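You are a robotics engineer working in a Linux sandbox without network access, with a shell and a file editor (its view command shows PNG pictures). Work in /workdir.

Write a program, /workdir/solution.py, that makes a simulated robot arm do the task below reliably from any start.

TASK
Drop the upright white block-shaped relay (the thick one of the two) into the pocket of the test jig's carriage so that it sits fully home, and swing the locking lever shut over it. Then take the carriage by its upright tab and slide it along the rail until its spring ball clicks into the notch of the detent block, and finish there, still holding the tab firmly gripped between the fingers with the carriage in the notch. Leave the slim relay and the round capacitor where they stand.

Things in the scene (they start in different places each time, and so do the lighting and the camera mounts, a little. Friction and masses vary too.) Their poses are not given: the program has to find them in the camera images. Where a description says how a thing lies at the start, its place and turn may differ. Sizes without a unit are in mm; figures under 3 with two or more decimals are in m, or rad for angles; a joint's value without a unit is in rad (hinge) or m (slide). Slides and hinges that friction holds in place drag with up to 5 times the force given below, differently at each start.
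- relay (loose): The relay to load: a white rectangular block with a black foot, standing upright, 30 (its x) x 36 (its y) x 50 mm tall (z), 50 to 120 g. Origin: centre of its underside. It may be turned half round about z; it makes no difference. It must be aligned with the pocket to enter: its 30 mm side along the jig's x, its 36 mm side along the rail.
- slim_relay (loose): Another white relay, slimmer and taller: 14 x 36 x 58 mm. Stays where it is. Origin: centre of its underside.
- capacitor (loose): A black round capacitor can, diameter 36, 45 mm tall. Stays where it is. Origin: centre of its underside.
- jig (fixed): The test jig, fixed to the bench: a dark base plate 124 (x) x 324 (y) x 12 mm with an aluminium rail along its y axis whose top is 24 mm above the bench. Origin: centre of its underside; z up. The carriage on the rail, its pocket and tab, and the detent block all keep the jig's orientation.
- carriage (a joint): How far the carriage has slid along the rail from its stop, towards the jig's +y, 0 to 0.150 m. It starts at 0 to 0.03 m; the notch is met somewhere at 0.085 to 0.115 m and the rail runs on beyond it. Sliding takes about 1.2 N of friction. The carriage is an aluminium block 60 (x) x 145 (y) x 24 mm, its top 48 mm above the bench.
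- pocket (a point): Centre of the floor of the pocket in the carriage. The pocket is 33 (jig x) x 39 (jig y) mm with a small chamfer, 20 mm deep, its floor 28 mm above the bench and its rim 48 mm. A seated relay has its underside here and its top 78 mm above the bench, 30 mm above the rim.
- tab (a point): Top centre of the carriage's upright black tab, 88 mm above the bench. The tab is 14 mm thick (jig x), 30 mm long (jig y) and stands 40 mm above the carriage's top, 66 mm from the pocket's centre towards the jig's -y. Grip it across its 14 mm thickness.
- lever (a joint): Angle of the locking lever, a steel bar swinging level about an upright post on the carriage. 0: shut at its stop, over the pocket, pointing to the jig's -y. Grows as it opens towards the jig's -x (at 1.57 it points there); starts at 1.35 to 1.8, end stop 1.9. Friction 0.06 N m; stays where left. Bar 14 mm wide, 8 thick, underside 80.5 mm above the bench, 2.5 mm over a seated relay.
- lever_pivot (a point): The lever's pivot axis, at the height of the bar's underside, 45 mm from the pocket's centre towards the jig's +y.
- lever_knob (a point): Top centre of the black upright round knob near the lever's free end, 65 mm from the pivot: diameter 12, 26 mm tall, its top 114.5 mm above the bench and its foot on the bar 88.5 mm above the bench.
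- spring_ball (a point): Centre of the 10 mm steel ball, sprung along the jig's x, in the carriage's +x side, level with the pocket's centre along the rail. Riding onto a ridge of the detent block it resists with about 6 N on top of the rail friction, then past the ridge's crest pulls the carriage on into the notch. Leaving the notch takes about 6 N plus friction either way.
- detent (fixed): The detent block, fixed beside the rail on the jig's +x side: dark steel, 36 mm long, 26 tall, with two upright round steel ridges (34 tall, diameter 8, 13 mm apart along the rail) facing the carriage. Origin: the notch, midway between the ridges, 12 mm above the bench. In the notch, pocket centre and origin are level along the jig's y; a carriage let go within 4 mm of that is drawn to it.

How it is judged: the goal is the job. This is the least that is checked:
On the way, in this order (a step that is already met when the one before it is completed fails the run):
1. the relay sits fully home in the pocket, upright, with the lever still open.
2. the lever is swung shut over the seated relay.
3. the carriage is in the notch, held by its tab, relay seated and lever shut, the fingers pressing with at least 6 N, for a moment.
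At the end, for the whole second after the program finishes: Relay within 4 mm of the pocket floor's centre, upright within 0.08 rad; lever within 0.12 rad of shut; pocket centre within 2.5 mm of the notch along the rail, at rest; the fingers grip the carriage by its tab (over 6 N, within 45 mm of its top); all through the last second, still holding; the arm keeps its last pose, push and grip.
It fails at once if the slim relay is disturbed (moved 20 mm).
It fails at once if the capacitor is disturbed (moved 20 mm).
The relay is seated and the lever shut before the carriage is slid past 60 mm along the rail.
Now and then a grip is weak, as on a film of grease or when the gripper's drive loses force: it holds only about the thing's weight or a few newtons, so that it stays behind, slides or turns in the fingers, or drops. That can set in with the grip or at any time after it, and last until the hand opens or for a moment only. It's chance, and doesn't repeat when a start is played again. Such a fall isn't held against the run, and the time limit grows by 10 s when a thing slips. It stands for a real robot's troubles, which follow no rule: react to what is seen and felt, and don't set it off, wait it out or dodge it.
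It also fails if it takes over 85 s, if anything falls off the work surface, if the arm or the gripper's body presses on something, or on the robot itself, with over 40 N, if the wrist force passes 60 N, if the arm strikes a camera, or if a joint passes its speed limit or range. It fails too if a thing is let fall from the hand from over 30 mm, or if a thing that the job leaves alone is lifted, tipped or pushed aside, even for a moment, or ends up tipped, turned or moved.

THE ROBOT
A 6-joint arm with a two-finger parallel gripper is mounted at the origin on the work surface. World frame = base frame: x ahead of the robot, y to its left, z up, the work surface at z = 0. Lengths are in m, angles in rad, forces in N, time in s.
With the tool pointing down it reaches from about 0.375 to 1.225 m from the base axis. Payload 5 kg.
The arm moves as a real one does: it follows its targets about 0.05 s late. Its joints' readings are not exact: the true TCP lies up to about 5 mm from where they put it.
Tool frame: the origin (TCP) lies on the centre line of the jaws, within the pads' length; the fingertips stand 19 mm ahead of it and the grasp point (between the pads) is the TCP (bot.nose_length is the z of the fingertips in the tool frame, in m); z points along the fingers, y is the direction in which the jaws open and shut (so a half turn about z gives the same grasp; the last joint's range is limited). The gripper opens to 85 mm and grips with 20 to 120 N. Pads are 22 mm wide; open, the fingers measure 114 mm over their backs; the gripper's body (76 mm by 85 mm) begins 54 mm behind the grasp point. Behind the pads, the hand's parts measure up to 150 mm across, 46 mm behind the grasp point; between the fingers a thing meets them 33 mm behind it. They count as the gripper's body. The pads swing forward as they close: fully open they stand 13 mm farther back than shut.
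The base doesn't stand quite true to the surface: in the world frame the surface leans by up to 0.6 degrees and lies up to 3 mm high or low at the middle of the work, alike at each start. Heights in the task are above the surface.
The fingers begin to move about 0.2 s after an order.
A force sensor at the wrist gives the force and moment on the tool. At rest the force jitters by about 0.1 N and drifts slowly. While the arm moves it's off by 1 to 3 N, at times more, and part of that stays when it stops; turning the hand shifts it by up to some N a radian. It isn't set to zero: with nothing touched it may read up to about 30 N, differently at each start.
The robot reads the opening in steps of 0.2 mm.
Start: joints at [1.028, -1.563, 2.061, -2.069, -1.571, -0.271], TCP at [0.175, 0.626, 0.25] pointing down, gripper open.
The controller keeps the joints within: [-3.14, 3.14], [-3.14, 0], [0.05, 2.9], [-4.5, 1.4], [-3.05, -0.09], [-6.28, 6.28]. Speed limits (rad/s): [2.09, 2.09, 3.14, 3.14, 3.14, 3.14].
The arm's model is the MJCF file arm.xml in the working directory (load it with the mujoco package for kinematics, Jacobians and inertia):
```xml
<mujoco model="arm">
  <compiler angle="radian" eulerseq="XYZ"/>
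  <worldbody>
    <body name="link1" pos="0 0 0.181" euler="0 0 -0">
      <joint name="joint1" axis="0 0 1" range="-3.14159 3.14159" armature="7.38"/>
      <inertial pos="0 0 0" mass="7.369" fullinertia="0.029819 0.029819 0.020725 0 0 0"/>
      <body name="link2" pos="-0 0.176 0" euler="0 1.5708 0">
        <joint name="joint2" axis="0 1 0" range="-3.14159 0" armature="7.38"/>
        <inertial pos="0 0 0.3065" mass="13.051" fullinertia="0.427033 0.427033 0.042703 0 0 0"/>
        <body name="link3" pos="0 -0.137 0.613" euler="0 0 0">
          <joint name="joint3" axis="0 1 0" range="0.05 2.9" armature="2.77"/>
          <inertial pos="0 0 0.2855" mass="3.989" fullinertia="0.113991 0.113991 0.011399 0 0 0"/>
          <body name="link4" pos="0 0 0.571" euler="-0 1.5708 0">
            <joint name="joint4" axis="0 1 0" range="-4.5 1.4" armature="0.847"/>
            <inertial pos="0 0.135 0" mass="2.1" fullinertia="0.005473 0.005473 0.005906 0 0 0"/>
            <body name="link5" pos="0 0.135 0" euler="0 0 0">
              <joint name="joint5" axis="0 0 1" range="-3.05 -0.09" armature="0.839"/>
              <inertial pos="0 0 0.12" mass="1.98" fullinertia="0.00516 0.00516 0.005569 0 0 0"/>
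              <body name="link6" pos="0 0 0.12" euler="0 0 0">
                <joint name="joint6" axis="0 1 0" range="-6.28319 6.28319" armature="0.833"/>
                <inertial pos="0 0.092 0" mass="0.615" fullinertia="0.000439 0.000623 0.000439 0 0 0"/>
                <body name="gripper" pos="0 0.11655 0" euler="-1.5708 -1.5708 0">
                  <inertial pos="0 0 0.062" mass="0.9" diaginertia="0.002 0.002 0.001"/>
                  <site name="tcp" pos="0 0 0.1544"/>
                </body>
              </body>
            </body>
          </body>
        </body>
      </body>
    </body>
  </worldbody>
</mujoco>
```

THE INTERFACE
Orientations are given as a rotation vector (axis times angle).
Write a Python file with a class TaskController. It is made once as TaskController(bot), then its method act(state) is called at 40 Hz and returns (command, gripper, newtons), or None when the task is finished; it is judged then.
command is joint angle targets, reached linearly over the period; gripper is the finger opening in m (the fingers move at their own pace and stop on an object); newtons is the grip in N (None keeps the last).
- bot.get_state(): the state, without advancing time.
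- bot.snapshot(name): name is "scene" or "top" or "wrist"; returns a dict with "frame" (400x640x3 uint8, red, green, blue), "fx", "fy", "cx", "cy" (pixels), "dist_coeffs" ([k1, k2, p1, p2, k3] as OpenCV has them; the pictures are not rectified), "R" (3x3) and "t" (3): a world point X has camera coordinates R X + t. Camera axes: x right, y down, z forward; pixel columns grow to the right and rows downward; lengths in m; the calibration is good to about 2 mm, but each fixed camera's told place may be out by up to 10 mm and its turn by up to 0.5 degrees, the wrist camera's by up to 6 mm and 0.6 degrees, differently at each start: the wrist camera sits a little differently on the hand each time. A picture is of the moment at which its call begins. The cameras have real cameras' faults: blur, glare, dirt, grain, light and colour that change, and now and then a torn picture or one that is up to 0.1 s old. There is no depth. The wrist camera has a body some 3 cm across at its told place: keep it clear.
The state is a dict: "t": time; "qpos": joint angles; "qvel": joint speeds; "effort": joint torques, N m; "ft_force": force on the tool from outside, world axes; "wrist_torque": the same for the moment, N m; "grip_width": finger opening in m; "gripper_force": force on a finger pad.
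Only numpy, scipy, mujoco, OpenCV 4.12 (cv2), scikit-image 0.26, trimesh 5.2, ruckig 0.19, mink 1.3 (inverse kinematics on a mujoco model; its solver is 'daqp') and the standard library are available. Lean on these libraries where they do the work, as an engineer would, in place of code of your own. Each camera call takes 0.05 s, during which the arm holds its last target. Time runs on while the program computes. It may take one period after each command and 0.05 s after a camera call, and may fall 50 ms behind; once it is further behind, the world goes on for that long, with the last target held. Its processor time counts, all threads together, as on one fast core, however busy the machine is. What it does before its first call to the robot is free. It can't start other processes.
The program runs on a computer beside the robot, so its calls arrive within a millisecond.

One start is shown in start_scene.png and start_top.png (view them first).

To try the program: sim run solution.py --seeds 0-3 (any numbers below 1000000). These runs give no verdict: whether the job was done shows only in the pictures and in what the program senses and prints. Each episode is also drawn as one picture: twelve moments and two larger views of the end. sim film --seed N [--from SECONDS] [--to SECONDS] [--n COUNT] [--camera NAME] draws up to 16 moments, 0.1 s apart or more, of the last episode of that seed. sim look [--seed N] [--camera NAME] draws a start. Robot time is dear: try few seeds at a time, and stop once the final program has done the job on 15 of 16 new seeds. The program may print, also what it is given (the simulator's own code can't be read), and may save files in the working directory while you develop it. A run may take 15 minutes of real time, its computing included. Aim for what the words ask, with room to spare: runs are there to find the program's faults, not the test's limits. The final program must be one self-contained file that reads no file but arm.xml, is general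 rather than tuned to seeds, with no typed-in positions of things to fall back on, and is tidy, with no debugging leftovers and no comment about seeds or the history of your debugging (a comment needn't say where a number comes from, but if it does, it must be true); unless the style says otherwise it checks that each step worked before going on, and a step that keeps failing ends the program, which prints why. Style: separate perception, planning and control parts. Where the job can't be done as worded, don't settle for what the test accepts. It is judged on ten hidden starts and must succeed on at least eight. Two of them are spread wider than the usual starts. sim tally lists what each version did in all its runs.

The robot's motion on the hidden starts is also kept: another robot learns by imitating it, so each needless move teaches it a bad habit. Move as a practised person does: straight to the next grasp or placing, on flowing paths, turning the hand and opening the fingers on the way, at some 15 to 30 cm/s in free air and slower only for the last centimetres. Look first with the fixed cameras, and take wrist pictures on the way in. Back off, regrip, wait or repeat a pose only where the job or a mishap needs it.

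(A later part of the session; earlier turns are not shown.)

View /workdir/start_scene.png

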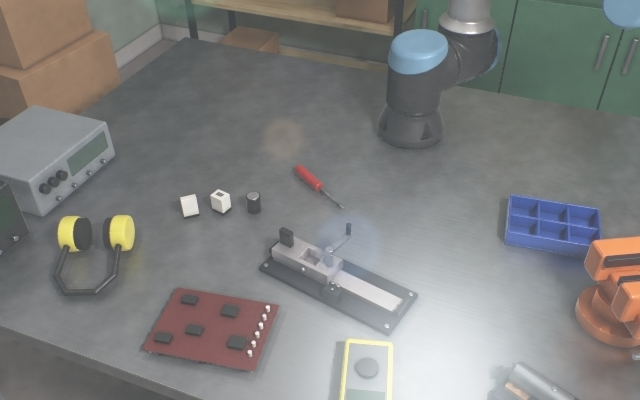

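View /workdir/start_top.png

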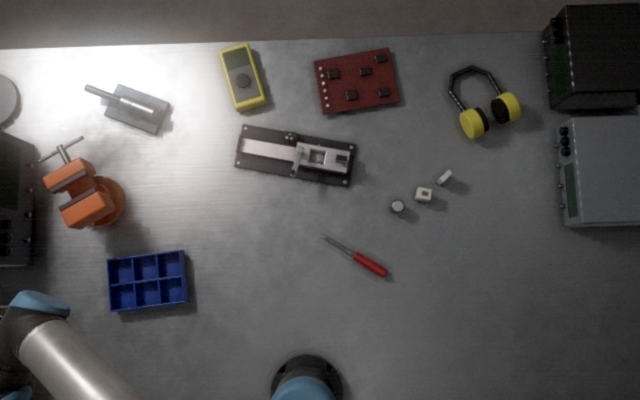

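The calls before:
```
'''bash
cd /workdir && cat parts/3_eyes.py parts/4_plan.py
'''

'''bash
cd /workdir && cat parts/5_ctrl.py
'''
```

```text
Match = namedtuple('Match', 'score pose')


class Eyes:
    """Finds the things in pictures and keeps the Scene up to date. Its looks return whether they succeeded."""

    def __init__(self):
        self.scene = Scene()
        self.calibrated = False
        self.relay_start = None
        self.last_place = WORK_CENTRE

    # ---- searches

    def shift(self, picture, bodies, radius):
        """The best score of the bodies' edges within some pixels of their place, and the shift that gives it."""
        shifts = grid(radius, picture.scale)
        score = picture.agreement(self.scene.edges(picture, bodies), shifts)
        return score.max(), shifts[np.argmax(score)]

    def scan(self, pictures, name, values, bodies, radius=0):
        """Set one entry of the scene to the value that suits the pictures best; returns the score."""
        scores = []
        for value in values:
            self.scene[name] = value
            scores.append(np.mean([self.shift(picture, bodies, radius)[0] for picture in pictures]))
        self.scene[name] = values[int(np.argmax(scores))]
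        return max(scores)

    def match(self, pictures, bodies, poses, slides):
        """Try poses in the bench's frame, each at its best level slide; the matches, best first."""
        slides = np.c_[slides, np.zeros(len(slides))]
        cameras = [self.scene.camera(picture) @ self.scene.frames()['bench'] for picture in pictures]
        matches = []
        for T in poses:
            score = 0
            for picture, camera in zip(pictures, cameras):
                shifts = picture.project(apply(camera, middle(T) + slides)) - picture.project(middle(camera @ T))
                edges = picture.edges(dict.fromkeys(bodies, camera @ T), bodies, crop=False)
                score = score + picture.agreement(edges, shifts) / len(pictures)
            matches.append(Match(score.max(), level_pose(*slides[np.argmax(score)]) @ T))
        return sorted(matches, key=lambda match: -match.score)

    # ---- with the fixed cameras

    def find_jig(self, pictures):
        scene = self.scene
        x, y, yaw = self._plate(pictures)
        self.scan(pictures, 'jig', [(x, y, wrap(yaw + flip + turn)) for flip in (0, np.pi) for turn in (-0.04, 0.04)],
                  ('jig', 'carriage'), radius=11)
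        for picture in pictures:
            scene.fit(picture, ('jig',), {'jig': self.shift(picture, ('jig',), 13)[1]})
        self.scan(pictures, 'slide', np.arange(-0.003, 0.046, 0.003), ('carriage',))
        self.scan(pictures, 'lever', np.arange(1.2, 1.93, 0.04), ('lever',))
        self.scan(pictures, 'notch', np.arange(0.076, 0.125, 0.003), ('detent',))
        scene.known.update(JIG)
        return np.mean([scene.fit(picture, JIG)['carriage'] for picture in pictures]) > 0.4

    @staticmethod
    def _plate(pictures):
        """Place and turn (but for a half turn) of the dark plate with its bright rail."""
        cell, half = 0.006, 120
        u, v = cell * np.mgrid[-half:half + 1, -half:half + 1]
        points = WORK_CENTRE + np.dstack([u, v, np.full_like(u, 0.02)])
        views = [np.log(picture.brightness(picture.project(apply(picture.told, points))) + 10) for picture in pictures]
        sizes = (49, 7), (53, 21), (61, 27)     # of the rail, the plate and its surroundings, in cells
        areas = np.diff([0] + [a * b for a, b in sizes]).astype(np.float32)[:, None, None]
        best = (-np.inf,)
        for yaw in np.linspace(-np.pi / 2, np.pi / 2, 24, endpoint=False):
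            turn = cv2.getRotationMatrix2D((half, half), -np.degrees(yaw), 1)
            score = np.zeros_like(views[0])
            for view in views:
                view = cv2.warpAffine(view, turn, u.shape, borderMode=cv2.BORDER_REPLICATE)
                sums = [cv2.boxFilter(view, -1, size, normalize=False) for size in sizes]
                rail, plate, around = np.diff([0 * view] + sums, axis=0) / areas
                # The cameras' told places disagree by up to a few cells.
                score = np.minimum(rail, around) - plate + cv2.dilate(score, np.ones((9, 9), np.uint8))
            at = np.unravel_index(np.argmax(score), score.shape)
            x, y, _ = apply(level_pose(*WORK_CENTRE, yaw), (u[at], v[at], 0))
            best = max(best, (score[at], x, y, yaw))
        return best[1:]

    def _search_bench(self, pictures, near, reach, poses_at, enough):
        """The relay's best match among poses_at(place), tile by tile outward from a point."""
        tile, best = 0.16, Match(0, None)
        for slide in sorted(grid(reach, tile), key=np.linalg.norm):
            place = near[:2] + slide
            if np.any(np.abs(place - WORK_CENTRE[:2]) > (0.45, 0.7)):
                continue
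            poses = [level_pose(*place) @ T for T in poses_at(place)]
            for score, T in self.match(pictures, RELAY, poses, grid(tile / 2, 0.004))[:2]:
                if score > max(0.1, best.score / 2):
                    yaws = [turned(T, (0, 0, yaw)) for yaw in np.arange(-3, 4) * np.pi / 12]
                    best = max(best, self.match(pictures, RELAY, yaws, grid(0.0045, 0.0015))[0], key=lambda m: m.score)
            if best.score > enough:
                break
        return best

    def find_relay(self, pictures):
        """Find the relay standing upright."""
        upright = resting_poses(3)[:3]
        best = self._search_bench(pictures, self.scene['jig'], 1.0, lambda place: upright, 0.38)
        self.note('find_relay', best.score)
        if best.score < 0.24:
            return False
        self.scene.put_relay('bench', best.pose)
        self.relay_start = best.pose[:2, 3]
        for picture in pictures:
            self.scene.fit(picture, RELAY)
        return True

    def find_fallen(self, changes, near):
        """Find roughly where the relay has come to lie, from what has changed in the pictures."""
        def poses_at(place):
            by_jig = self.by_jig(place, 0.1)
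            return [level_pose(z=z) @ T for z in ((0, 0.02, 0.04) if by_jig else (0,)) for T in resting_poses(3)]

        best = self._search_bench(changes, near, 0.32, poses_at, 0.27)
        self.note('find_fallen', best.score, best.pose)
        if best.score < 0.12:
            return False
        self.scene.put_relay('bench', best.pose)
        return True

    def by_jig(self, places, margin):
        """Whether places on the bench are within a margin of the jig's plate."""
        jig = self.scene.frames()['jig']
        return np.all(np.abs((np.asarray(places)[..., :2] - jig[:2, 3]) @ jig[:2, :2]) < PLATE / 2 + margin, axis=-1)

    def find_neighbours(self, pictures):
        """Look, in the first pictures, for the slim relay and the capacitor around where the relay is now."""
        scene, frames = self.scene, self.scene.frames()
        x, y, _ = middle(inverse(frames['bench']) @ frames['relay'])
        slides = grid(0.18, 0.004)
        places = (x, y) + slides
        slides = slides[(np.linalg.norm(places - self.relay_start, axis=1) > 0.042) & ~self.by_jig(places, 0)]
        for body, yaws, least in (('slim', 8, 0.25), ('capacitor', 1, 0.14)):
            if body not in scene.known:
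                poses = [level_pose(x, y, 0, k * np.pi / yaws) for k in range(yaws)]
                T = self.match(pictures, (body,), poses, slides)[0].pose
                poses = [turned(T, (0, 0, yaw)) for yaw in (-0.15, 0, 0.15)]
                score, T = self.match(pictures, (body,), poses, grid(0.006, 0.0015))[0]
                self.note(body, score, T[:2, 3] - (x, y))
                if score > least:
                    scene.neighbours[body] = T
                    scene.known.add(body)

    # ---- with the wrist camera

    def calibrate(self, picture):
        """Find how the wrist camera sits on the hand from the pads it sees."""
        scene, shifts = self.scene, None
        if not self.calibrated:
            self.scan([picture], 'wrist', [(0, 0, z, 0, 0, 0) for z in np.arange(-0.006, 0.007, 0.002)], PADS, 33)
            shifts = dict.fromkeys(PADS, self.shift(picture, PADS, 33)[1])
        before = scene.mean.copy(), scene.cov.copy()
        shares = scene.fit(picture, PADS, shifts).values()
        self.note('cal', list(shares))
        if min(shares) > 0.3 and sum(shares) > 1.15:
            self.calibrated = True
        else:
            scene.mean, scene.cov = before

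    def _travelled(self, picture):
        """Allow for the change in the joint readings' error since the last wrist picture."""
        place = picture.tool[:3, 3]
        self.scene.loosen('drift', 0.0001 + 0.003 * np.linalg.norm(place - self.last_place))
        self.last_place = place

    def see_relay(self, picture):
        """Refine the pose of the relay, which is very nearly known."""
        self._travelled(picture)
        return max(self.scene.fit(picture, RELAY, least=0.4).values()) >= 0.4

    def see_standing(self, picture):
        """Find the upright relay within a few cm of where it is expected."""
        self.calibrate(picture)
        self._travelled(picture)
        scene, frames = self.scene, self.scene.frames()
        T = inverse(frames['bench']) @ frames['relay']
        poses = [turned(T, (0, 0, yaw + quarter)) for quarter in (0, np.pi / 2) for yaw in (0, -0.15, 0.15)]
        found = self.match([picture], RELAY, poses, grid(0.03, 0.0015))[0].pose
        camera = scene.camera(picture) @ frames['bench']
        shift = picture.project(middle(camera @ found)) - picture.project(middle(camera @ T))
        scene.relay_base = turned(scene.relay_base, (0, 0, yaw_of(found @ inverse(T))))
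        scene.loosen('relay', [0.001, 0.001, 0, 0, 0, 0.05])
        shares = scene.fit(picture, RELAY, dict.fromkeys(RELAY, shift), least=0.5)
        self.note('see_standing', shares)
        return shares['label'] > 0.5 and shares['relay'] > 0.25

    def see_lying(self, pictures):
        """Find the relay in any pose near where it is expected, in a wrist picture and a fixed one."""
        self.calibrate(pictures[0])
        self._travelled(pictures[0])
        scene, frames = self.scene, self.scene.frames()
        x, y, _ = middle(inverse(frames['bench']) @ frames['relay'])
        poses = [level_pose(x, y) @ T for T in resting_poses(12)]
        trials = [self._trial(pictures, T, Scene.SPREAD['relay'])
                  for T in self._distinct(self.match(pictures, RELAY, poses, grid(0.04, 0.002)), 5)]
        self.note('see_lying', [round(s, 2) for s, _ in trials])
        if max(score for score, _ in trials) < 5:
            trials += [self._trial(pictures, T, [0.01] * 3 + [0.3] * 3) for T in self._leaning_poses(pictures, x, y)]
            self.note('see_leaning', [round(s, 2) for s, _ in trials])
        score, best = max(trials, key=lambda trial: trial[0])
        if score > 2:
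            vars(scene).update(vars(best))
        return score > 2

    def _leaning_poses(self, pictures, x, y):
        """The likeliest poses of a relay that lies on or against something."""
        wrist, soft = pictures[0], [pictures[0].softened(4), *pictures[1:]]
        eye = inverse(self.scene.camera(wrist) @ self.scene.frames()['bench'])[:3, 3]
        height = 0.055 if self.by_jig((x, y), 0.02) else 0.025
        turns = Rotation.random(1200, np.random.default_rng(0)).as_rotvec()
        poses = [turned(level_pose(x, y, height - RELAY_MIDDLE[2]), rotvec) for rotvec in turns]
        matches = []
        for _, T in self.match(soft[:1], RELAY, poses, grid(0.036, 0.003))[:60]:
            ray = (middle(T) - eye) / (height - eye[2])
            poses = [level_pose(*ray * rise) @ T for rise in np.arange(0.016 - height, 0.03, 0.006)]
            matches.append(self.match(soft, RELAY, poses, grid(0.003, 0.003))[0])
        return self._distinct(sorted(matches, key=lambda match: -match.score), 10)

    @staticmethod
    def _distinct(matches, count):
        """The first few poses that do not merely repeat an earlier one."""
        poses = []
        for _, T in matches:
            if len(poses) < count and not any(T[:3, 2] @ U[:3, 2] > 0.96 and abs(T[:3, 0] @ U[:3, 0]) > 0.96
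                                              and np.linalg.norm(T[:3, 3] - U[:3, 3]) < 0.012 for U in poses):
                poses.append(T)
        return poses

    def _trial(self, pictures, T, spread):
        """A copy of the scene with the relay fitted from a first guess, and the evidence for it: edges found less edges missing."""
        frames = self.scene.frames()
        for _ in range(2):
            trial = copy.deepcopy(self.scene)
            trial.put_relay('bench', T, spread)
            for picture in pictures:
                trial.fit(picture, RELAY)
            T = inverse(frames['bench']) @ trial.frames()['relay']
        evidence = 0
        for picture in pictures:
            edges = trial.edges(picture, RELAY)
            if len(edges.tone):
                offset, clear = picture.offsets(edges, picture.scale)
                evidence += edges.weight @ (clear ** 2 * (np.abs(offset) < 0.5 + picture.scale / 2) - 0.3)
        return evidence, trial

    def see_held(self, picture):
        """Follow the relay between the fingers; unless it is seen to have slid or turned, it has not."""
        scene = self.scene
        scene.loosen('relay', [0.0003, 0, 0.0005, 0, 0.005, 0])
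        if np.abs(self.shift(picture, ('label',), 15)[1]).max() <= 3:
            shares = scene.fit(picture, RELAY, least=0.4)
            self.note('see_held', shares)
            if shares['label'] > 0.4:
                return
        held, trial = inverse(picture.tool) @ scene.frames(picture.tool)['relay'], copy.deepcopy(scene)
        shifts, guesses = np.c_[np.zeros(41), 1.5 * np.arange(-20, 21)], []
        for z, pitch in product(np.arange(-0.018, 0.022, 0.006), np.arange(-0.6, 0.61, 0.15)):
            trial.relay_base, trial['relay'] = turned(level_pose(z=z) @ held, (0, pitch, 0)), 0
            score = sum(picture.agreement(trial.edges(picture, (body,)), shifts) for body in RELAY)
            guesses.append((score.max() - 0.1 * abs(pitch), trial.relay_base, shifts[np.argmax(score)]))
        _, best, shift = max(guesses, key=lambda guess: guess[0])
        trial.put_relay('tool', best, [0.005, 0.0003, 0.005, 0.003, 0.08, 0.003])
        shares = trial.fit(picture, RELAY, dict.fromkeys(RELAY, shift))
        self.note('slid', shares, middle(inverse(picture.tool) @ trial.frames(picture.tool)['relay']) - middle(held), tilt_of(inverse(picture.tool) @ trial.frames(picture.tool)['relay']))
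        if shares['label'] > 0.55:
            vars(scene).update(vars(trial))

    def see_jig(self, picture, radius=6, slides=None, angles=None):
        """Refine the jig, seen up to radius pixels off; slides and angles are values its joints may have gone to."""
        scene = self.scene
        self._travelled(picture)
        if slides is not None:
            scene.reset('slide', scene['slide'], 0.003)
            self.scan([picture], 'slide', slides, ('carriage',) if angles is not None else ('carriage', 'lever'), 3)
        if angles is not None:
            scene.reset('lever', scene['lever'], 0.05)
            self.scan([picture], 'lever', angles, ('lever',), 3)
        shares = scene.fit(picture, JIG, dict.fromkeys(JIG, self.shift(picture, JIG, radius)[1]), least=0.35)
        self.note('see_jig', shares, scene['slide'], scene['lever'], scene['notch'])
        return shares['carriage'] > 0.25 and shares['lever'] > 0.25

    def see_seated(self, picture):
        """Whether the relay's label is where it is when the relay is home."""
        trial = copy.deepcopy(self.scene)
        trial.put_relay('carriage', level_pose(z=POCKET_FLOOR), [0.001, 0.001, 0.0005, 0.01, 0.01, 0.04])
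        shifts = grid(6, 1.5)
        shift = shifts[np.argmax(picture.agreement(trial.edges(picture, ('label',)), shifts))]
        share = trial.fit(picture, ('label',), {'label': shift})['label']
        self.note('see_seated', share)
        return share > 0.5

    def note(self, *a):
        pass


# ============================================================================ planning
# A hand pose is (x, y, z, yaw, pitch, roll) of the TCP. With pitch and roll zero the fingers
# point down, and yaw is the heading of the side that carries the wrist camera.

DOWN = np.diag([1.0, -1.0, -1.0])
WRIST = np.array([0, 0, -0.271])    # the last joint's origin, in the tool frame
FAST, MEDIUM, SLOW, CREEP = 0.28, 0.15, 0.06, 0.015     # m/s
TURN_LENGTH = 0.16                  # a radian of turning takes as long as this many m
CROSSING_HEIGHT = 0.165             # of the TCP: a held relay then clears all of the jig
POCKET_TILT, BENCH_TILT = 0.3, 1.06     # the most the hand may lean at either

Grasp = namedtuple('Grasp', 'hand size opening')


def tool_pose(hand):
    T = np.eye(4)
    T[:3, :3] = Rotation.from_euler('ZYX', hand[3:]).as_matrix() @ DOWN
    T[:3, 3] = hand[:3]
    return T


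def hand_pose(tool, near_yaw):
    yaw, pitch, roll = Rotation.from_matrix(tool[:3, :3] @ DOWN).as_euler('ZYX')
    return np.r_[tool[:3, 3], near_yaw + wrap(yaw - near_yaw), pitch, roll]


def hand_at(frame, point, near_yaw):
    """The hand pointing down on a point of a frame, with its jaws shutting along that frame's x."""
    return hand_pose(frame @ tool_pose(np.r_[point, np.pi / 2, 0, 0]), near_yaw)


def moved(hand, offset):
    return hand + np.r_[offset, 0, 0, 0]


def raised(hand, height):
    return moved(hand, (0, 0, height))


def at_height(hand, z):
    return raised(hand, z - hand[2])


def backed_off(hand, distance):
    return moved(hand, -distance * tool_pose(hand)[:3, 2])


def tilt_of(tool):
    return np.arccos(np.clip(-tool[2, 2], -1, 1))


def smoothed(times, values, blend):
    """Values, one a period, along a polyline in time whose corners are rounded over blend seconds."""
    window = np.hanning(int(blend / PERIOD) + 2)[1:-1]
    ticks = np.arange(2 - len(window), times[-1] / PERIOD + len(window)) * PERIOD
    return np.convolve(np.interp(ticks, times, values), window / window.sum(), 'valid')


def path(start, legs, blend):
    """Hand poses, one a period, along legs of (pose, speed)."""
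    poses = np.array([start] + [hand for hand, _ in legs])
    lengths = np.linalg.norm(np.diff(poses, axis=0) * np.repeat([1, TURN_LENGTH], 3), axis=1)
    times = np.r_[0, np.cumsum(lengths / [speed for _, speed in legs] + 1e-6)]
    return np.transpose([smoothed(times, column, blend) for column in poses.T])


def crossing(start, end):
    """Legs from one pose to another, bowed outward where a straight line passes too near the base."""
    share = np.linspace(0, 1, 21)[1:]
    poses = start + share[:, None] * (end - start)
    radius = np.hypot(poses[:, 0], poses[:, 1])
    first, last = np.hypot(*start[:2]), np.hypot(*end[:2])
    room = first + share * (last - first) - radius
    bow = np.clip(np.max((min(0.43, first, last) - radius) / (room + 1e-6)), 0, 1)
    poses[:, :2] *= (1 + bow * room / radius)[:, None]
    return [(hand, FAST) for hand in poses]


def arch(start, end, rising=0.03, falling=0.015, height=CROSSING_HEIGHT):
    """Legs up to a height, across and down; the rise and the fall each cover some level distance."""
    level = np.hypot(*(end - start)[:2]) + 1e-9
    if level < 0.02:
        return [(at_height(start, max(start[2], end[2])), FAST), (end, MEDIUM)]
    up = at_height(start + (end - start) * min(0.4, rising / level), max(height, start[2]))
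    over = at_height(end + (start - end) * min(0.4, falling / level), max(height, end[2]))
    over[3:] = end[3:]
    return [(up, FAST), *crossing(up, over), (end, MEDIUM)]


@lru_cache
def hand_points(opening):
    """Points that fill the hand and its camera, in the tool frame."""
    tip, gap = fingertip(opening) / MM, opening / 2 / MM
    parts = [((-11, 11), (gap, gap + 8), (tip - 12, tip), 4), ((-13, 13), (gap, gap + 15), (tip - 40, tip - 10), 6),
             ((-20, 20), (0, gap + 33), (-60, tip - 40), 9), ((-43, 43), (0, 43), (-160, -54), 12),
             ((-20, 20), (43, 65), (-100, -54), 11), ((43, 97), (0, 19), (-142, -105), 10)]
    points = np.vstack([list(product(*[np.linspace(a, b, int((b - a) / step) + 2) for a, b in sides]))
                        for *sides, step in parts])
    return MM * np.vstack([points, points * (1, -1, 1)])


def clearance(scene, tool, opening):
    """The least gap from the hand to the bench and to what stands on it, the relay aside."""
    if np.hypot(*apply(tool, WRIST)[:2]) < min(0.36, np.hypot(*tool[:2, 3]) - 0.02):
        return -np.inf      # leaning so, the arm would fold up on itself
    frames, points = scene.frames(tool), apply(tool, hand_points(opening))
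    gaps = [apply(inverse(frames['bench']), points)[:, 2].min()]
    for body in scene.known.difference(RELAY):
        local = apply(inverse(frames[body]), points)
        gaps += [solid.distance(local) for solid in SHAPES[body] if not solid.flat]
    return min(gaps)


def fits_pocket(held):
    """Whether the relay, at this pose in the tool frame, can be put straight into the pocket."""
    return abs(held[1, 0]) > 0.9 and tilt_of(held) < POCKET_TILT and middle(held)[2] > 0.016


def grasp_options(relay, near_yaw):
    """(cost, tool pose, size) of the ways to take the relay; the cost counts the regrips that follow."""
    options = []
    for axis, flip, lean in product((0, 1), (0, np.pi), np.radians(np.arange(-135, 181, 15))):
        local = level_pose(z=0.028, yaw=np.pi / 2 * (1 - axis) + flip) @ pose(rotvec=(0, lean, 0))
        local = local @ pose(rotvec=(np.pi, 0, 0)) @ level_pose(z=-0.018 if abs(lean) < POCKET_TILT else -0.014)
        tool = relay @ local
        if tilt_of(tool) < BENCH_TILT and abs(tool[2, 1]) < 0.6:
            regrips = 0 if fits_pocket(inverse(local)) else 1 if abs(lean) < BENCH_TILT else 1.5 + abs(lean) / np.pi
            camera_low = max(0, -tool[2, 0])
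            effort = max(tilt_of(tool), abs(lean) * (regrips < 2)) + camera_low + 0.1 * abs(wrap(yaw_of(tool) - near_yaw))
            options.append((regrips + 0.2 * effort, tool, RELAY_SIZE[axis]))
    return sorted(options, key=lambda option: option[0])


def plan_grasp(scene, relay, near_yaw):
    """(cost, Grasp) of the best way to take the relay that leaves room for the fingers, or (inf, None)."""
    for cost, tool, size in grasp_options(relay, near_yaw):
        for spare, least in ((0.014, 0.004), (0.010, 0.003), (0.007, 0.002)):
            if all(clearance(scene, tool @ level_pose(z=-back), size + spare) > least for back in (0, 0.03)):
                return cost, Grasp(hand_pose(tool, near_yaw), size, size + spare)
    return np.inf, None


def plan_set_down(scene, tool, places, opening):
    """The hand pose that leaves the held relay at one of the places, as ready for a good grasp as can be."""
    frames = scene.frames(tool)
    in_relay, yaw = inverse(frames['relay']) @ tool, yaw_of(tool)
    rests = [resting(np.round(in_relay[:3, 1]) * angle) for angle in (0, np.pi / 2, -np.pi / 2)]
    options = []
    for place, rest, turn in product(places, rests, np.arange(12) * np.pi / 6):
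        relay = frames['bench'] @ level_pose(*place, 0, turn) @ rest
        there = relay @ in_relay
        if tilt_of(there) < BENCH_TILT + 0.1:
            # The bench is freer toward its middle, so the hand had better lean that way.
            outward = np.linalg.norm(apply(there, WRIST) - WORK_CENTRE) - np.linalg.norm(there[:3, 3] - WORK_CENTRE)
            effort = np.linalg.norm(there[:3, 3] - tool[:3, 3]) + 0.05 * abs(wrap(yaw_of(there) - yaw)) + outward
            options.append((effort + (rest[2, 2] < 0.5), relay, there))
    best = np.inf, None
    for effort, relay, there in sorted(options, key=lambda option: option[0]):
        if effort < best[0] and clearance(scene, there, opening) > 0.003:
            cost = effort + plan_grasp(scene, relay, yaw)[0] - (relay[2, 2] < 0.5)
            cost += 30 * max(0, 0.015 - clearance(scene, there @ level_pose(z=-0.015), opening))
            best = min(best, (cost, hand_pose(there, yaw)), key=lambda option: option[0])
    return best[1]


def loading_yaw(scene):
    """At the jig the camera leads along the rail, where it sees pocket, lever and detent."""
    return scene['jig'][2] + np.pi / 2


def relay_in_pocket(scene, tool):
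    """The hand pose that holds the relay home in the pocket."""
    frames, near_yaw = scene.frames(tool), loading_yaw(scene)
    in_relay = inverse(frames['relay']) @ tool
    options = [hand_pose(frames['carriage'] @ level_pose(z=POCKET_FLOOR, yaw=yaw) @ in_relay, near_yaw)
               for yaw in (0, np.pi)]
    return min(options, key=lambda hand: abs(hand[3] - near_yaw))


def is_home(scene):
    frames = scene.frames()
    relay = inverse(frames['carriage']) @ frames['relay']
    return relay[2, 2] > 0.99 and np.linalg.norm(relay[:3, 3] - (0, 0, POCKET_FLOOR)) < 0.006


def knob_grasp(scene):
    """The hand on the knob, with the jaws shutting along the knob's way."""
    return hand_at(scene.frames()['lever'], (0, -KNOB_RADIUS, KNOB_TOP + 0.001), loading_yaw(scene) - scene['lever'])


def swing(scene, hand):
    """Hand poses that turn with the lever, so the carriage is not dragged, and end slowly just past its stop."""
    pivot, start, tool = scene.frames()['lever'], scene['lever'], tool_pose(hand)
    stops = np.array([0, max(start - 0.08, 0.001), max(start, 0) + 0.08])
    turns = smoothed(np.r_[0, np.cumsum(np.diff(stops) / (1.4, 0.2))], stops, 0.35)
    return [hand_pose(pivot @ level_pose(yaw=turn) @ inverse(pivot) @ tool, hand[3] + turn) for turn in turns]


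def tab_grasp(scene):
    return hand_at(scene.frames()['carriage'], (0, TAB_Y, TAB_TOP - 0.004), loading_yaw(scene))
```

```text
# ============================================================================ control

class Arm:
    """Turns hand poses into joint targets and keeps track of what the arm feels.

    The methods that take time are generators, which yield once a period.
    """
    SPEED_LIMITS = 0.8 * np.array([2.09, 2.09, 3.14, 3.14, 3.14, 3.14])
    COMPLIANCE = 0.00035        # m/s per N; much more would ring against the stiff jig

    def __init__(self):
        model = mujoco.MjModel.from_xml_path('arm.xml')
        self.wanted, self.measured = mink.Configuration(model), mink.Configuration(model)
        self.task = mink.FrameTask('tcp', 'site', position_cost=1.0, orientation_cost=0.3)
        self.limits = [mink.ConfigurationLimit(model)]
        self.joints = self.hand = self.tool = self.zero = None
        self.pace = np.zeros(6)
        self.opening, self.newtons = 0.085, 40.0
        self.width = self.squeeze = 0.0
        self.wrenches, self.places, self.widths = deque(maxlen=8), deque(maxlen=5), deque(maxlen=3)

    def sense(self, state):
        self.measured.update(state['qpos'])
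        self.tool = self.measured.get_transform_frame_to_world('tcp', 'site').as_matrix()
        self.width, self.squeeze = state['grip_width'], state['gripper_force']
        self.wrenches.append(np.r_[state['ft_force'], state['wrist_torque']])
        self.places.append(self.tool[:3, 3])
        self.widths.append(self.width)
        if self.joints is None:
            self.joints, self.hand = np.array(state['qpos']), hand_pose(self.tool, 0)
            self.tare()

    # ---- feeling

    def wrench(self, first, last=None):
        return np.mean(list(self.wrenches)[first:last], axis=0)

    def tare(self, first=-4, last=None):
        self.zero = self.wrench(first, last)

    @property
    def force(self):
        return (self.wrench(-2) - self.zero)[:3]

    def jolt(self, direction):
        """How much the force along a direction has risen just now; the sensor's slow errors cancel."""
        return (self.wrench(-1) - self.wrench(0, 4))[:3] @ direction

    def bumped(self, newtons):
        """Whether the hand has met something on its way down."""
        return self.jolt((0, 0, 1)) > newtons or self.force[2] > newtons + 7

    def contact(self, z):
        """Where the line of the felt force crosses a height."""
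        force, moment = np.split(self.wrench(-4) - self.zero, 2)
        point = apply(self.tool, WRIST) + np.cross(force, moment) / (force @ force)
        return point + force * (z - point[2]) / force[2]

    # ---- moving

    def aim(self, hand):
        self.hand, self.pace = np.array(hand), hand - self.hand
        self.task.set_target(mink.SE3.from_matrix(tool_pose(hand)))
        self.wanted.update(self.joints)
        for _ in range(2):
            self.wanted.integrate_inplace(mink.solve_ik(self.wanted, [self.task], 1, 'daqp', limits=self.limits), 1)
        step = self.wanted.q - self.joints
        self.joints = self.joints + step / max(1, np.max(np.abs(step) / (self.SPEED_LIMITS * PERIOD)))

    def halt(self):
        """Stop on contact: where the hand is, not where its target has already got to."""
        self.aim(hand_pose(self.tool, self.hand[3]))

    def brake(self, periods=8):
        """Come smoothly to rest in free air."""
        for pace in np.linspace(self.pace, 0, periods + 1)[1:]:
            self.aim(self.hand + pace)
            yield

    def give_way(self, axes):
        """One period's step that eases any force over 3 N along the given axes (rows)."""
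        force = axes @ self.force
        return np.r_[self.COMPLIANCE * PERIOD * (force - np.clip(force, -3, 3)) @ axes, 0, 0, 0]

    def follow(self, poses, until=None, soft=None):
        """Go through poses, giving way along the axes soft(); True if until() cut that short."""
        eased = np.zeros(6)
        for hand in poses:
            if soft:
                eased += self.give_way(soft())
            self.aim(hand + eased)
            yield
            if until and until():
                return True
        return False

    def move(self, legs, blend=0.4, **options):
        return self.follow(path(self.hand, legs, blend), **options)

    def settle(self):
        """Wait until even a picture that is 0.1 s old shows the hand where it is now."""
        for _ in range(40):
            yield
            if np.ptp(self.places, axis=0).max() < 0.0004:
                break

    # ---- the fingers

    def begin_grip(self, newtons):
        """Order the grip; the hand is at rest, for a picture, before the fingers stir."""
        self.opening, self.newtons = 0.0, newtons
        yield from self.settle()
        self.tare()

    def finish_grip(self, size):
        """Let the hand centre itself while the jaws shut on a thing of some size."""
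        still = 0
        for _ in range(40):
            self.aim(self.hand + self.give_way(self.tool[:3, 1:2].T))
            yield
            still = still + 1 if self.width < size + 0.004 and np.ptp(self.widths) < 0.0003 else 0
            if still >= 2:
                break

    def lost(self, size):
        """Whether a thing of some size has left the fingers. A grip that sags is tightened."""
        if self.squeeze < 0.7 * self.newtons:
            self.newtons = 100.0
        return self.width < 0.8 * size - 0.001

    @property
    def slack(self):
        return self.squeeze < 10

    def release(self, opening):
        self.opening, enough = opening, min(self.width + 0.004, opening - 0.001)
        for _ in range(60):
            if self.width > enough:
                break
            yield


class Mishap(Exception):
    """A step has not worked; the job goes on with the step `then`."""

    def __init__(self, why, then):
        super().__init__(why)
        self.then = then


class TaskController:
    """The job as a chain of steps. Each is a generator that checks its outcome and returns the next."""
    TRIES = 5
    JIG_OPENING = 0.040

    def __init__(self, bot):
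        self.bot, self.arm, self.eyes = bot, Arm(), Eyes()
        self.first_pictures = self.grasp = self.last_grip = None
        self.seen_seated = False
        self.runs = Counter()
        self.ticks = self.job()

    def act(self, state):
        self.arm.sense(state)
        if self.scene.relay_on == 'tool':
            self.last_grip = self.arm.tool[:3, 3]
        if next(self.ticks, 'finished') == 'finished':
            return None
        return self.arm.joints, self.arm.opening, self.arm.newtons

    def job(self):
        step, runs = self.survey, self.runs
        while step:
            runs[step] += 1
            try:
                step = yield from step()
                why = 'the relay still cannot be taken in a way that fits the pocket'
            except Mishap as mishap:
                print(f'{step.__name__}: {mishap}')
                step, why = mishap.then, mishap
            if runs[step] >= self.TRIES + 2 * (step in (self.inspect, self.pick)):
                print(f'Giving up: {why}')
                return

    @property
    def scene(self):
        return self.eyes.scene

    def picture(self, camera='wrist', **options):
        self.arm.sense(self.bot.get_state())
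        return Picture(camera, self.bot.snapshot(camera), self.arm.tool, self.arm.width, **options)

    def look(self, test):
        """Apply a test to a wrist picture, and to a second one in case the first was faulty."""
        return test(self.picture()) or test(self.picture())

    def grip(self, size, newtons, see):
        """Shut the fingers, with a look meanwhile, and once more if they press weakly; whether they hold."""
        arm, opening = self.arm, self.arm.opening
        for _ in range(2):
            yield from arm.begin_grip(newtons)
            see(self.picture())
            yield from arm.finish_grip(size)
            touching = abs(arm.width - size) < 0.004
            if touching and arm.squeeze > 0.7 * newtons:
                return True
            self.note('weak', arm.width, arm.squeeze)
            yield from arm.release(opening)
            if not touching:
                break
        return False

    # ---- the relay

    def survey(self):
        yield
        eyes = self.eyes = type(self.eyes)()
        pictures = self.first_pictures = [self.picture('scene'), self.picture('top')]
        if not eyes.find_jig(pictures):
            raise Mishap('the jig is not to be seen', self.survey)
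        if not eyes.find_relay(pictures):
            raise Mishap('the relay is not to be seen', self.survey)
        eyes.find_neighbours(pictures)
        self.last_grip = eyes.relay_start
        eyes.calibrate(self.picture(brightest=True))
        return self.approach

    def plan_grasp(self, near_yaw):
        self.grasp = plan_grasp(self.scene, self.scene.frames()['relay'], near_yaw)[1]
        if self.grasp is None:
            raise Mishap('there is no room for the fingers beside the relay', self.inspect)
        self.arm.opening = self.grasp.opening

    def approach(self):
        """Go above the standing relay and take a close look."""
        arm, eyes = self.arm, self.eyes
        self.plan_grasp((arm.hand[3] + loading_yaw(self.scene)) / 2)
        yield from arm.move(arch(arm.hand, raised(self.grasp.hand, 0.07), falling=0.06), 0.6)
        yield from arm.settle()
        if not self.look(eyes.see_standing):
            raise Mishap('the relay does not stand where it was expected', self.inspect)
        return self.pick

    def pick(self):
        arm, scene = self.arm, self.scene
        self.plan_grasp(arm.hand[3])
        hand, size, _ = self.grasp
        before = backed_off(hand, 0.04)
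        legs = [(before, MEDIUM), (hand, 0.1)]
        if np.abs(hand - arm.hand)[3:].max() > 0.3:
            legs = [(at_height(before, arm.hand[2]), FAST), (before, MEDIUM), (hand, SLOW)]
        arm.tare()
        if (yield from arm.move(legs, until=lambda: arm.bumped(6))):
            arm.halt()
            yield from arm.move([(before, MEDIUM)])
            raise Mishap('the fingers met something on the way down', self.inspect)
        if not (yield from self.grip(size, 40, self.eyes.see_relay)):
            yield from arm.move([(before, MEDIUM)])
            raise Mishap('the fingers get no firm grip on the relay', self.inspect)
        scene.grip_relay(arm.tool)
        return self.carry if fits_pocket(scene.relay_base) else self.set_down

    def transport(self, legs, size):
        """Lift the relay clear and carry it along legs(from there)."""
        arm = self.arm
        start, clear = arm.hand, raised(arm.hand, np.clip(0.12 - arm.hand[2], 0.03, 0.09))
        lift = [(raised(start, 0.015), 0.1), (clear, FAST)]

        def failing():
            return arm.lost(size) or (arm.slack and arm.tool[2, 3] < start[2] + 0.02)

        if not (yield from arm.move(lift + legs(clear), 0.5, until=failing)):
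            return
        thrown = np.hypot(*arm.pace[:2]) > 0.08 * PERIOD
        if arm.lost(size):
            self.scene.drop_relay(arm.tool)
            yield from arm.brake()
            raise Mishap('the relay slipped out of the fingers', self.search if thrown else self.inspect)
        yield from arm.brake(4)
        yield from arm.move([(start, 0.03)], 0.2, until=lambda: arm.bumped(3) or arm.lost(size))
        arm.halt()
        self.scene.drop_relay(arm.tool)
        yield from arm.release(size + 0.012)
        raise Mishap('the grip went slack, so the relay was put back', self.inspect)

    def carry(self):
        """Bring the relay above the pocket and look at both."""
        arm, eyes, scene = self.arm, self.eyes, self.scene
        rail = scene.frames()['carriage'][:3, 1]
        # From here the carriage's end face is edge-on to the camera, so its outline is unambiguous.
        above = moved(relay_in_pocket(scene, arm.tool), (0, 0, 0.06) - 0.01 * rail)
        yield from self.transport(lambda clear: arch(clear, above), RELAY_SIZE[0])
        yield from arm.settle()
        picture = self.picture()
        eyes.see_held(picture)
        if not (eyes.see_jig(picture, 36) or eyes.see_jig(self.picture(), 36)):
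            raise Mishap('the pocket is not to be seen', self.carry)
        if not fits_pocket(inverse(arm.tool) @ scene.frames(arm.tool)['relay']):
            raise Mishap('the relay has turned in the fingers', self.set_down)
        return self.insert

    def insert(self):
        """Lower the relay into the pocket until it is felt and seen to be home, and let go."""
        arm, scene = self.arm, self.scene
        home, carriage = relay_in_pocket(scene, arm.tool), scene.frames()['carriage']
        profile = (0.036, MEDIUM), (0.025, SLOW), (0.015, CREEP), (0.006, 0.04), (-0.005, CREEP)
        arm.tare()
        for _ in range(3):
            legs = [(moved(home, height * carriage[:3, 2]), speed) for height, speed in profile
                    if height < arm.hand[2] - home[2]]
            yield from arm.move(legs, 0.3, until=lambda: arm.lost(RELAY_SIZE[0]) or arm.bumped(3.5))
            arm.tare(0, 4)
            arm.halt()
            self.note('contact', arm.hand[2] - home[2])
            if arm.lost(RELAY_SIZE[0]):
                scene.drop_relay(arm.tool)
                raise Mishap('the relay slipped out of the fingers', self.inspect)
            if arm.hand[2] - home[2] < 0.008:
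                break
            caught = arm.hand
            found = yield from self.feel_for_opening(carriage)
            self.note('felt', found, arm.hand - caught)
            home[:2] += (arm.hand - caught)[:2]
            if not found:
                break
        yield from self.probe()
        yield
        self.eyes.see_held(self.picture())
        depth = POCKET_RIM - (inverse(carriage) @ scene.frames(arm.tool)['relay'])[2, 3]
        self.note('depth', depth)
        if depth < 0.012:
            raise Mishap('the relay does not go down into the pocket',
                         self.carry if self.runs[self.insert] % 2 else self.set_down)
        yield from arm.release(self.JIG_OPENING)
        scene.seat_relay()
        scene.loosen('slide', 0.001)
        return self.shut_lever

    def feel_for_opening(self, carriage):
        """Slide the relay, pressing lightly, away from the edge it rests on until it is free to drop."""
        arm, way, free = self.arm, np.zeros(3), 0
        for tick in range(70):
            yield
            push = arm.force[2]
            if push > 3 and tick > 3:
                edge = apply(inverse(carriage), arm.contact(carriage[2, 3] + POCKET_RIM))[:2] / RELAY_SIZE[:2]
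                way = carriage[:3, :2] @ -edge / np.linalg.norm(edge)
            arm.aim(moved(arm.hand, PERIOD * (0.005 * way + (0, 0, arm.COMPLIANCE * (push - 7)))))
            free = free + 1 if push < 2 else 0
            if free >= 8:
                return True
        return False

    # ---- a relay that has slipped

    def search(self):
        """Swing the arm out of the fixed cameras' way and find where the relay has fallen."""
        arm, eyes = self.arm, self.eyes
        near = self.last_grip
        turn = min(np.arctan2(near[1], near[0]) + 0.8 + 0.2 * self.runs[self.search], 1.3)
        aside = np.array([0.47 * np.cos(turn), 0.47 * np.sin(turn), 0.27, arm.hand[3], 0, 0])
        clear = at_height(arm.hand, max(arm.hand[2], CROSSING_HEIGHT))
        yield from arm.move([(clear, FAST), *crossing(clear, aside)], 0.6)
        yield from arm.settle()
        pictures = [self.picture(first.camera).without(first) for first in self.first_pictures]
        if not eyes.find_fallen(pictures, near):
            raise Mishap('the fallen relay is not to be seen', self.search)
        eyes.find_neighbours(self.first_pictures)
        return self.inspect

    def inspect(self):
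        """Look from above at a relay that may lie in any way."""
        arm, eyes, scene = self.arm, self.eyes, self.scene
        place = middle(scene.frames()['relay'])
        by_jig = eyes.by_jig(place, 0.07)
        above = np.r_[place[:2], CROSSING_HEIGHT if by_jig else 0.135, arm.hand[3], 0, 0]
        arm.opening = max(arm.opening, self.JIG_OPENING)
        clear = at_height(arm.hand, max(arm.hand[2], above[2]))
        yield from arm.move([(clear, FAST), *arch(clear, above, height=above[2] + 0.01)])
        yield from arm.settle()
        picture = self.picture()
        scene.known.difference_update(RELAY)
        if by_jig:
            eyes.see_jig(picture, 18, slides=scene['slide'] + np.arange(-0.006, 0.007, 0.002))
        if not (by_jig and eyes.see_seated(picture)):
            if not eyes.see_lying([picture, self.picture('scene')]):
                raise Mishap('the relay cannot be made out', self.search)
            self.note('lying', scene.frames()['relay'])
            if not is_home(scene):
                return self.pick
        scene.seat_relay()
        self.seen_seated, arm.opening = True, self.JIG_OPENING
        return self.shut_lever

    def set_down(self):
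        """Stand a badly held relay on the bench, to take it anew."""
        arm, scene = self.arm, self.scene
        size = RELAY_SIZE[np.argmax(np.abs(scene.relay_base[1, :2]))]
        opening, place = size + 0.012, middle(scene.frames(arm.tool)['relay'])
        free_here = not self.eyes.by_jig(place, 0.03) and place[2] < 0.03
        hand = plan_set_down(scene, arm.tool, [self.eyes.relay_start] + [place[:2]] * bool(free_here), opening)
        if hand is None:
            raise Mishap('there is no room to set the relay down', self.set_down)
        self.note('set_down', hand)
        height = 0.18 if self.eyes.by_jig(place, 0.09) or np.hypot(*(hand - arm.hand)[:2]) > 0.06 else 0.12

        def legs(clear):
            up, over = at_height(clear, max(height, clear[2])), at_height(hand, height)
            return [(up, FAST), *crossing(up, over), (raised(hand, 0.015), MEDIUM)]

        yield from self.transport(legs, size)
        arm.tare()
        yield from arm.move([(raised(hand, -0.015), 0.02)], 0.2, until=lambda: arm.bumped(3))
        arm.halt()
        self.note('touched', arm.hand[2] - hand[2])
        scene.drop_relay(arm.tool)
        yield from arm.release(opening)
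        yield from arm.move([(raised(backed_off(arm.hand, 0.02), 0.03), MEDIUM)], 0.3)
        return self.inspect

    # ---- the lever and the carriage

    def shut_lever(self):
        arm, eyes, scene = self.arm, self.eyes, self.scene
        knob = knob_grasp(scene)
        clear = max(arm.hand[2], knob[2] + 0.028)
        legs = [(at_height(arm.hand, clear), 0.2), (at_height(knob, clear), FAST), (knob, 0.1)]
        if np.linalg.norm((knob - arm.hand)[:3]) < 0.01:
            legs = [(knob, SLOW)]
        arm.tare()
        if (yield from arm.move(legs, until=lambda: arm.bumped(8))):
            arm.halt()
            raise Mishap('the fingers met something on the way to the knob', self.review)

        def see(picture):
            eyes.see_jig(picture)
            self.seen_seated = self.seen_seated or eyes.see_seated(picture) or eyes.see_seated(self.picture())

        firm = yield from self.grip(KNOB_WIDTH, 40, see)
        if not self.seen_seated:
            yield from arm.release(self.JIG_OPENING)
            raise Mishap('the relay is not seated', self.inspect)
        if not firm:
            raise Mishap('the fingers get no firm grip on the knob', self.review)

        shut_yaw, across = arm.hand[3] + scene['lever'], scene.frames()['carriage'][:3, 0]

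        def stopped():
            at_stop = arm.hand[3] > shut_yaw - 0.05 and arm.jolt(-across) > 4
            return at_stop or arm.lost(KNOB_WIDTH) or arm.slack or np.linalg.norm(arm.force) > 28

        yield from arm.follow(swing(scene, arm.hand), until=stopped, soft=lambda: arm.tool[:3, ::2].T)
        arm.halt()
        self.note('swung', shut_yaw - arm.hand[3], arm.force, arm.width, arm.squeeze)
        scene.reset('lever', max(0, shut_yaw - arm.hand[3]), 0.1)
        if arm.lost(KNOB_WIDTH):
            raise Mishap('the knob slipped out of the fingers', self.review)
        if scene['lever'] > 0.06:
            raise Mishap('the grip went slack or the lever jammed', self.take_stock)
        yield from arm.release(self.JIG_OPENING)
        slides = scene['slide'] + np.arange(-0.012, 0.013, 0.003)
        if not self.look(lambda picture: eyes.see_jig(picture, slides=slides)) or scene['lever'] > 0.06:
            raise Mishap('the lever is not shut', self.review)
        return self.slide

    def slide(self):
        """Take the tab and slide the carriage until the ball clicks into the notch."""
        arm, eyes, scene = self.arm, self.eyes, self.scene
        tab = tab_grasp(scene)
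        arm.tare()
        if (yield from arm.move([(at_height(tab, arm.hand[2]), MEDIUM), (tab, 0.1)], until=lambda: arm.bumped(8))):
            arm.halt()
            raise Mishap('the fingers met something on the way to the tab', self.review)
        if not (yield from self.grip(TAB_WIDTH, 50, eyes.see_jig)):
            raise Mishap('the fingers get no firm grip on the tab', self.review)
        clicked = yield from self.push_to_notch()
        if arm.lost(TAB_WIDTH):
            raise Mishap('the tab slipped out of the fingers', self.review)
        yield from arm.settle()
        scene.loosen('slide', 0.002)
        slides = None if clicked else scene['slide'] + np.arange(-0.03, 0.013, 0.003)
        if not self.look(lambda picture: eyes.see_jig(picture, slides=slides)):
            raise Mishap('the carriage is not to be seen', self.review)
        self.note('end', scene['slide'] - scene['notch'], tab_grasp(scene) - arm.hand, arm.force, arm.squeeze)
        if abs(scene['slide'] - scene['notch']) > (0.002 if clicked else 0.001) or scene['lever'] > 0.08:
            raise Mishap('the carriage is not in the notch with its lever shut', self.take_stock)
        if arm.squeeze < 30 or np.linalg.norm((tab_grasp(scene) - arm.hand)[:3]) > 0.012:
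            raise Mishap('the grip on the tab has slackened', self.take_stock)
        return None

    def push_to_notch(self):
        """Move the gripped carriage to the notch; whether the ball was felt to click in."""
        arm, scene = self.arm, self.scene
        axes, start = scene.frames()['carriage'][:3, :3].T, arm.hand
        distance = abs(scene['notch'] - scene['slide'])
        way = axes[1] * np.sign(scene['notch'] - scene['slide'])
        crest, drawn_in, clicked = 0.0, distance < 0.009, False

        def stopped():
            # The ball resists up the near ridge, pulls past its crest and at once resists again on the far ridge.
            nonlocal crest, drawn_in, clicked
            left, resistance = distance - (arm.tool[:3, 3] - start[:3]) @ way, -arm.force @ way
            if left < 0.016:
                crest = max(crest, resistance)
                drawn_in = drawn_in or resistance < crest - 4
                clicked = distance > 0.004 and left < 0.003 and drawn_in and arm.jolt(-way) > 3
            return clicked or arm.lost(TAB_WIDTH) or arm.slack or np.linalg.norm(arm.force) > 30

        if distance > 0.0005:
            near, far = max(distance - 0.018, 0), distance + (0.005 if distance > 0.004 else 0)
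            yield from arm.move([(moved(start, near * way), 0.12), (moved(start, far * way), 0.02)],
                                until=stopped, soft=lambda: axes[::2])
            arm.halt()
        self.note('slid', clicked, distance - (arm.hand - start)[:3] @ way, crest, arm.width, arm.squeeze)
        scene['slide'] = scene['notch'] if clicked else scene['slide'] + (arm.hand - start)[:3] @ axes[1]
        return clicked

    def review(self):
        """Let go and rise clear of knob and tab."""
        yield from self.arm.release(self.JIG_OPENING)
        yield from self.arm.move([(at_height(self.arm.hand, 0.15), MEDIUM)])
        return self.take_stock

    def take_stock(self):
        """With the fingers open, see where lever and carriage have got to."""
        arm, scene = self.arm, self.scene
        yield from arm.release(self.JIG_OPENING)
        yield from arm.settle()
        slides = np.arange(max(scene['slide'] - 0.06, -0.002), scene['slide'] + 0.02, 0.002)
        angles = np.arange(0, 1.92, 0.03)
        if not self.look(lambda picture: self.eyes.see_jig(picture, slides=slides, angles=angles)):
            raise Mishap('the lever and the carriage are not to be seen', self.review)
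        return self.shut_lever if scene['lever'] > 0.06 else self.slide

    def note(self, *a):
        pass

    def probe(self):
        yield from ()
```

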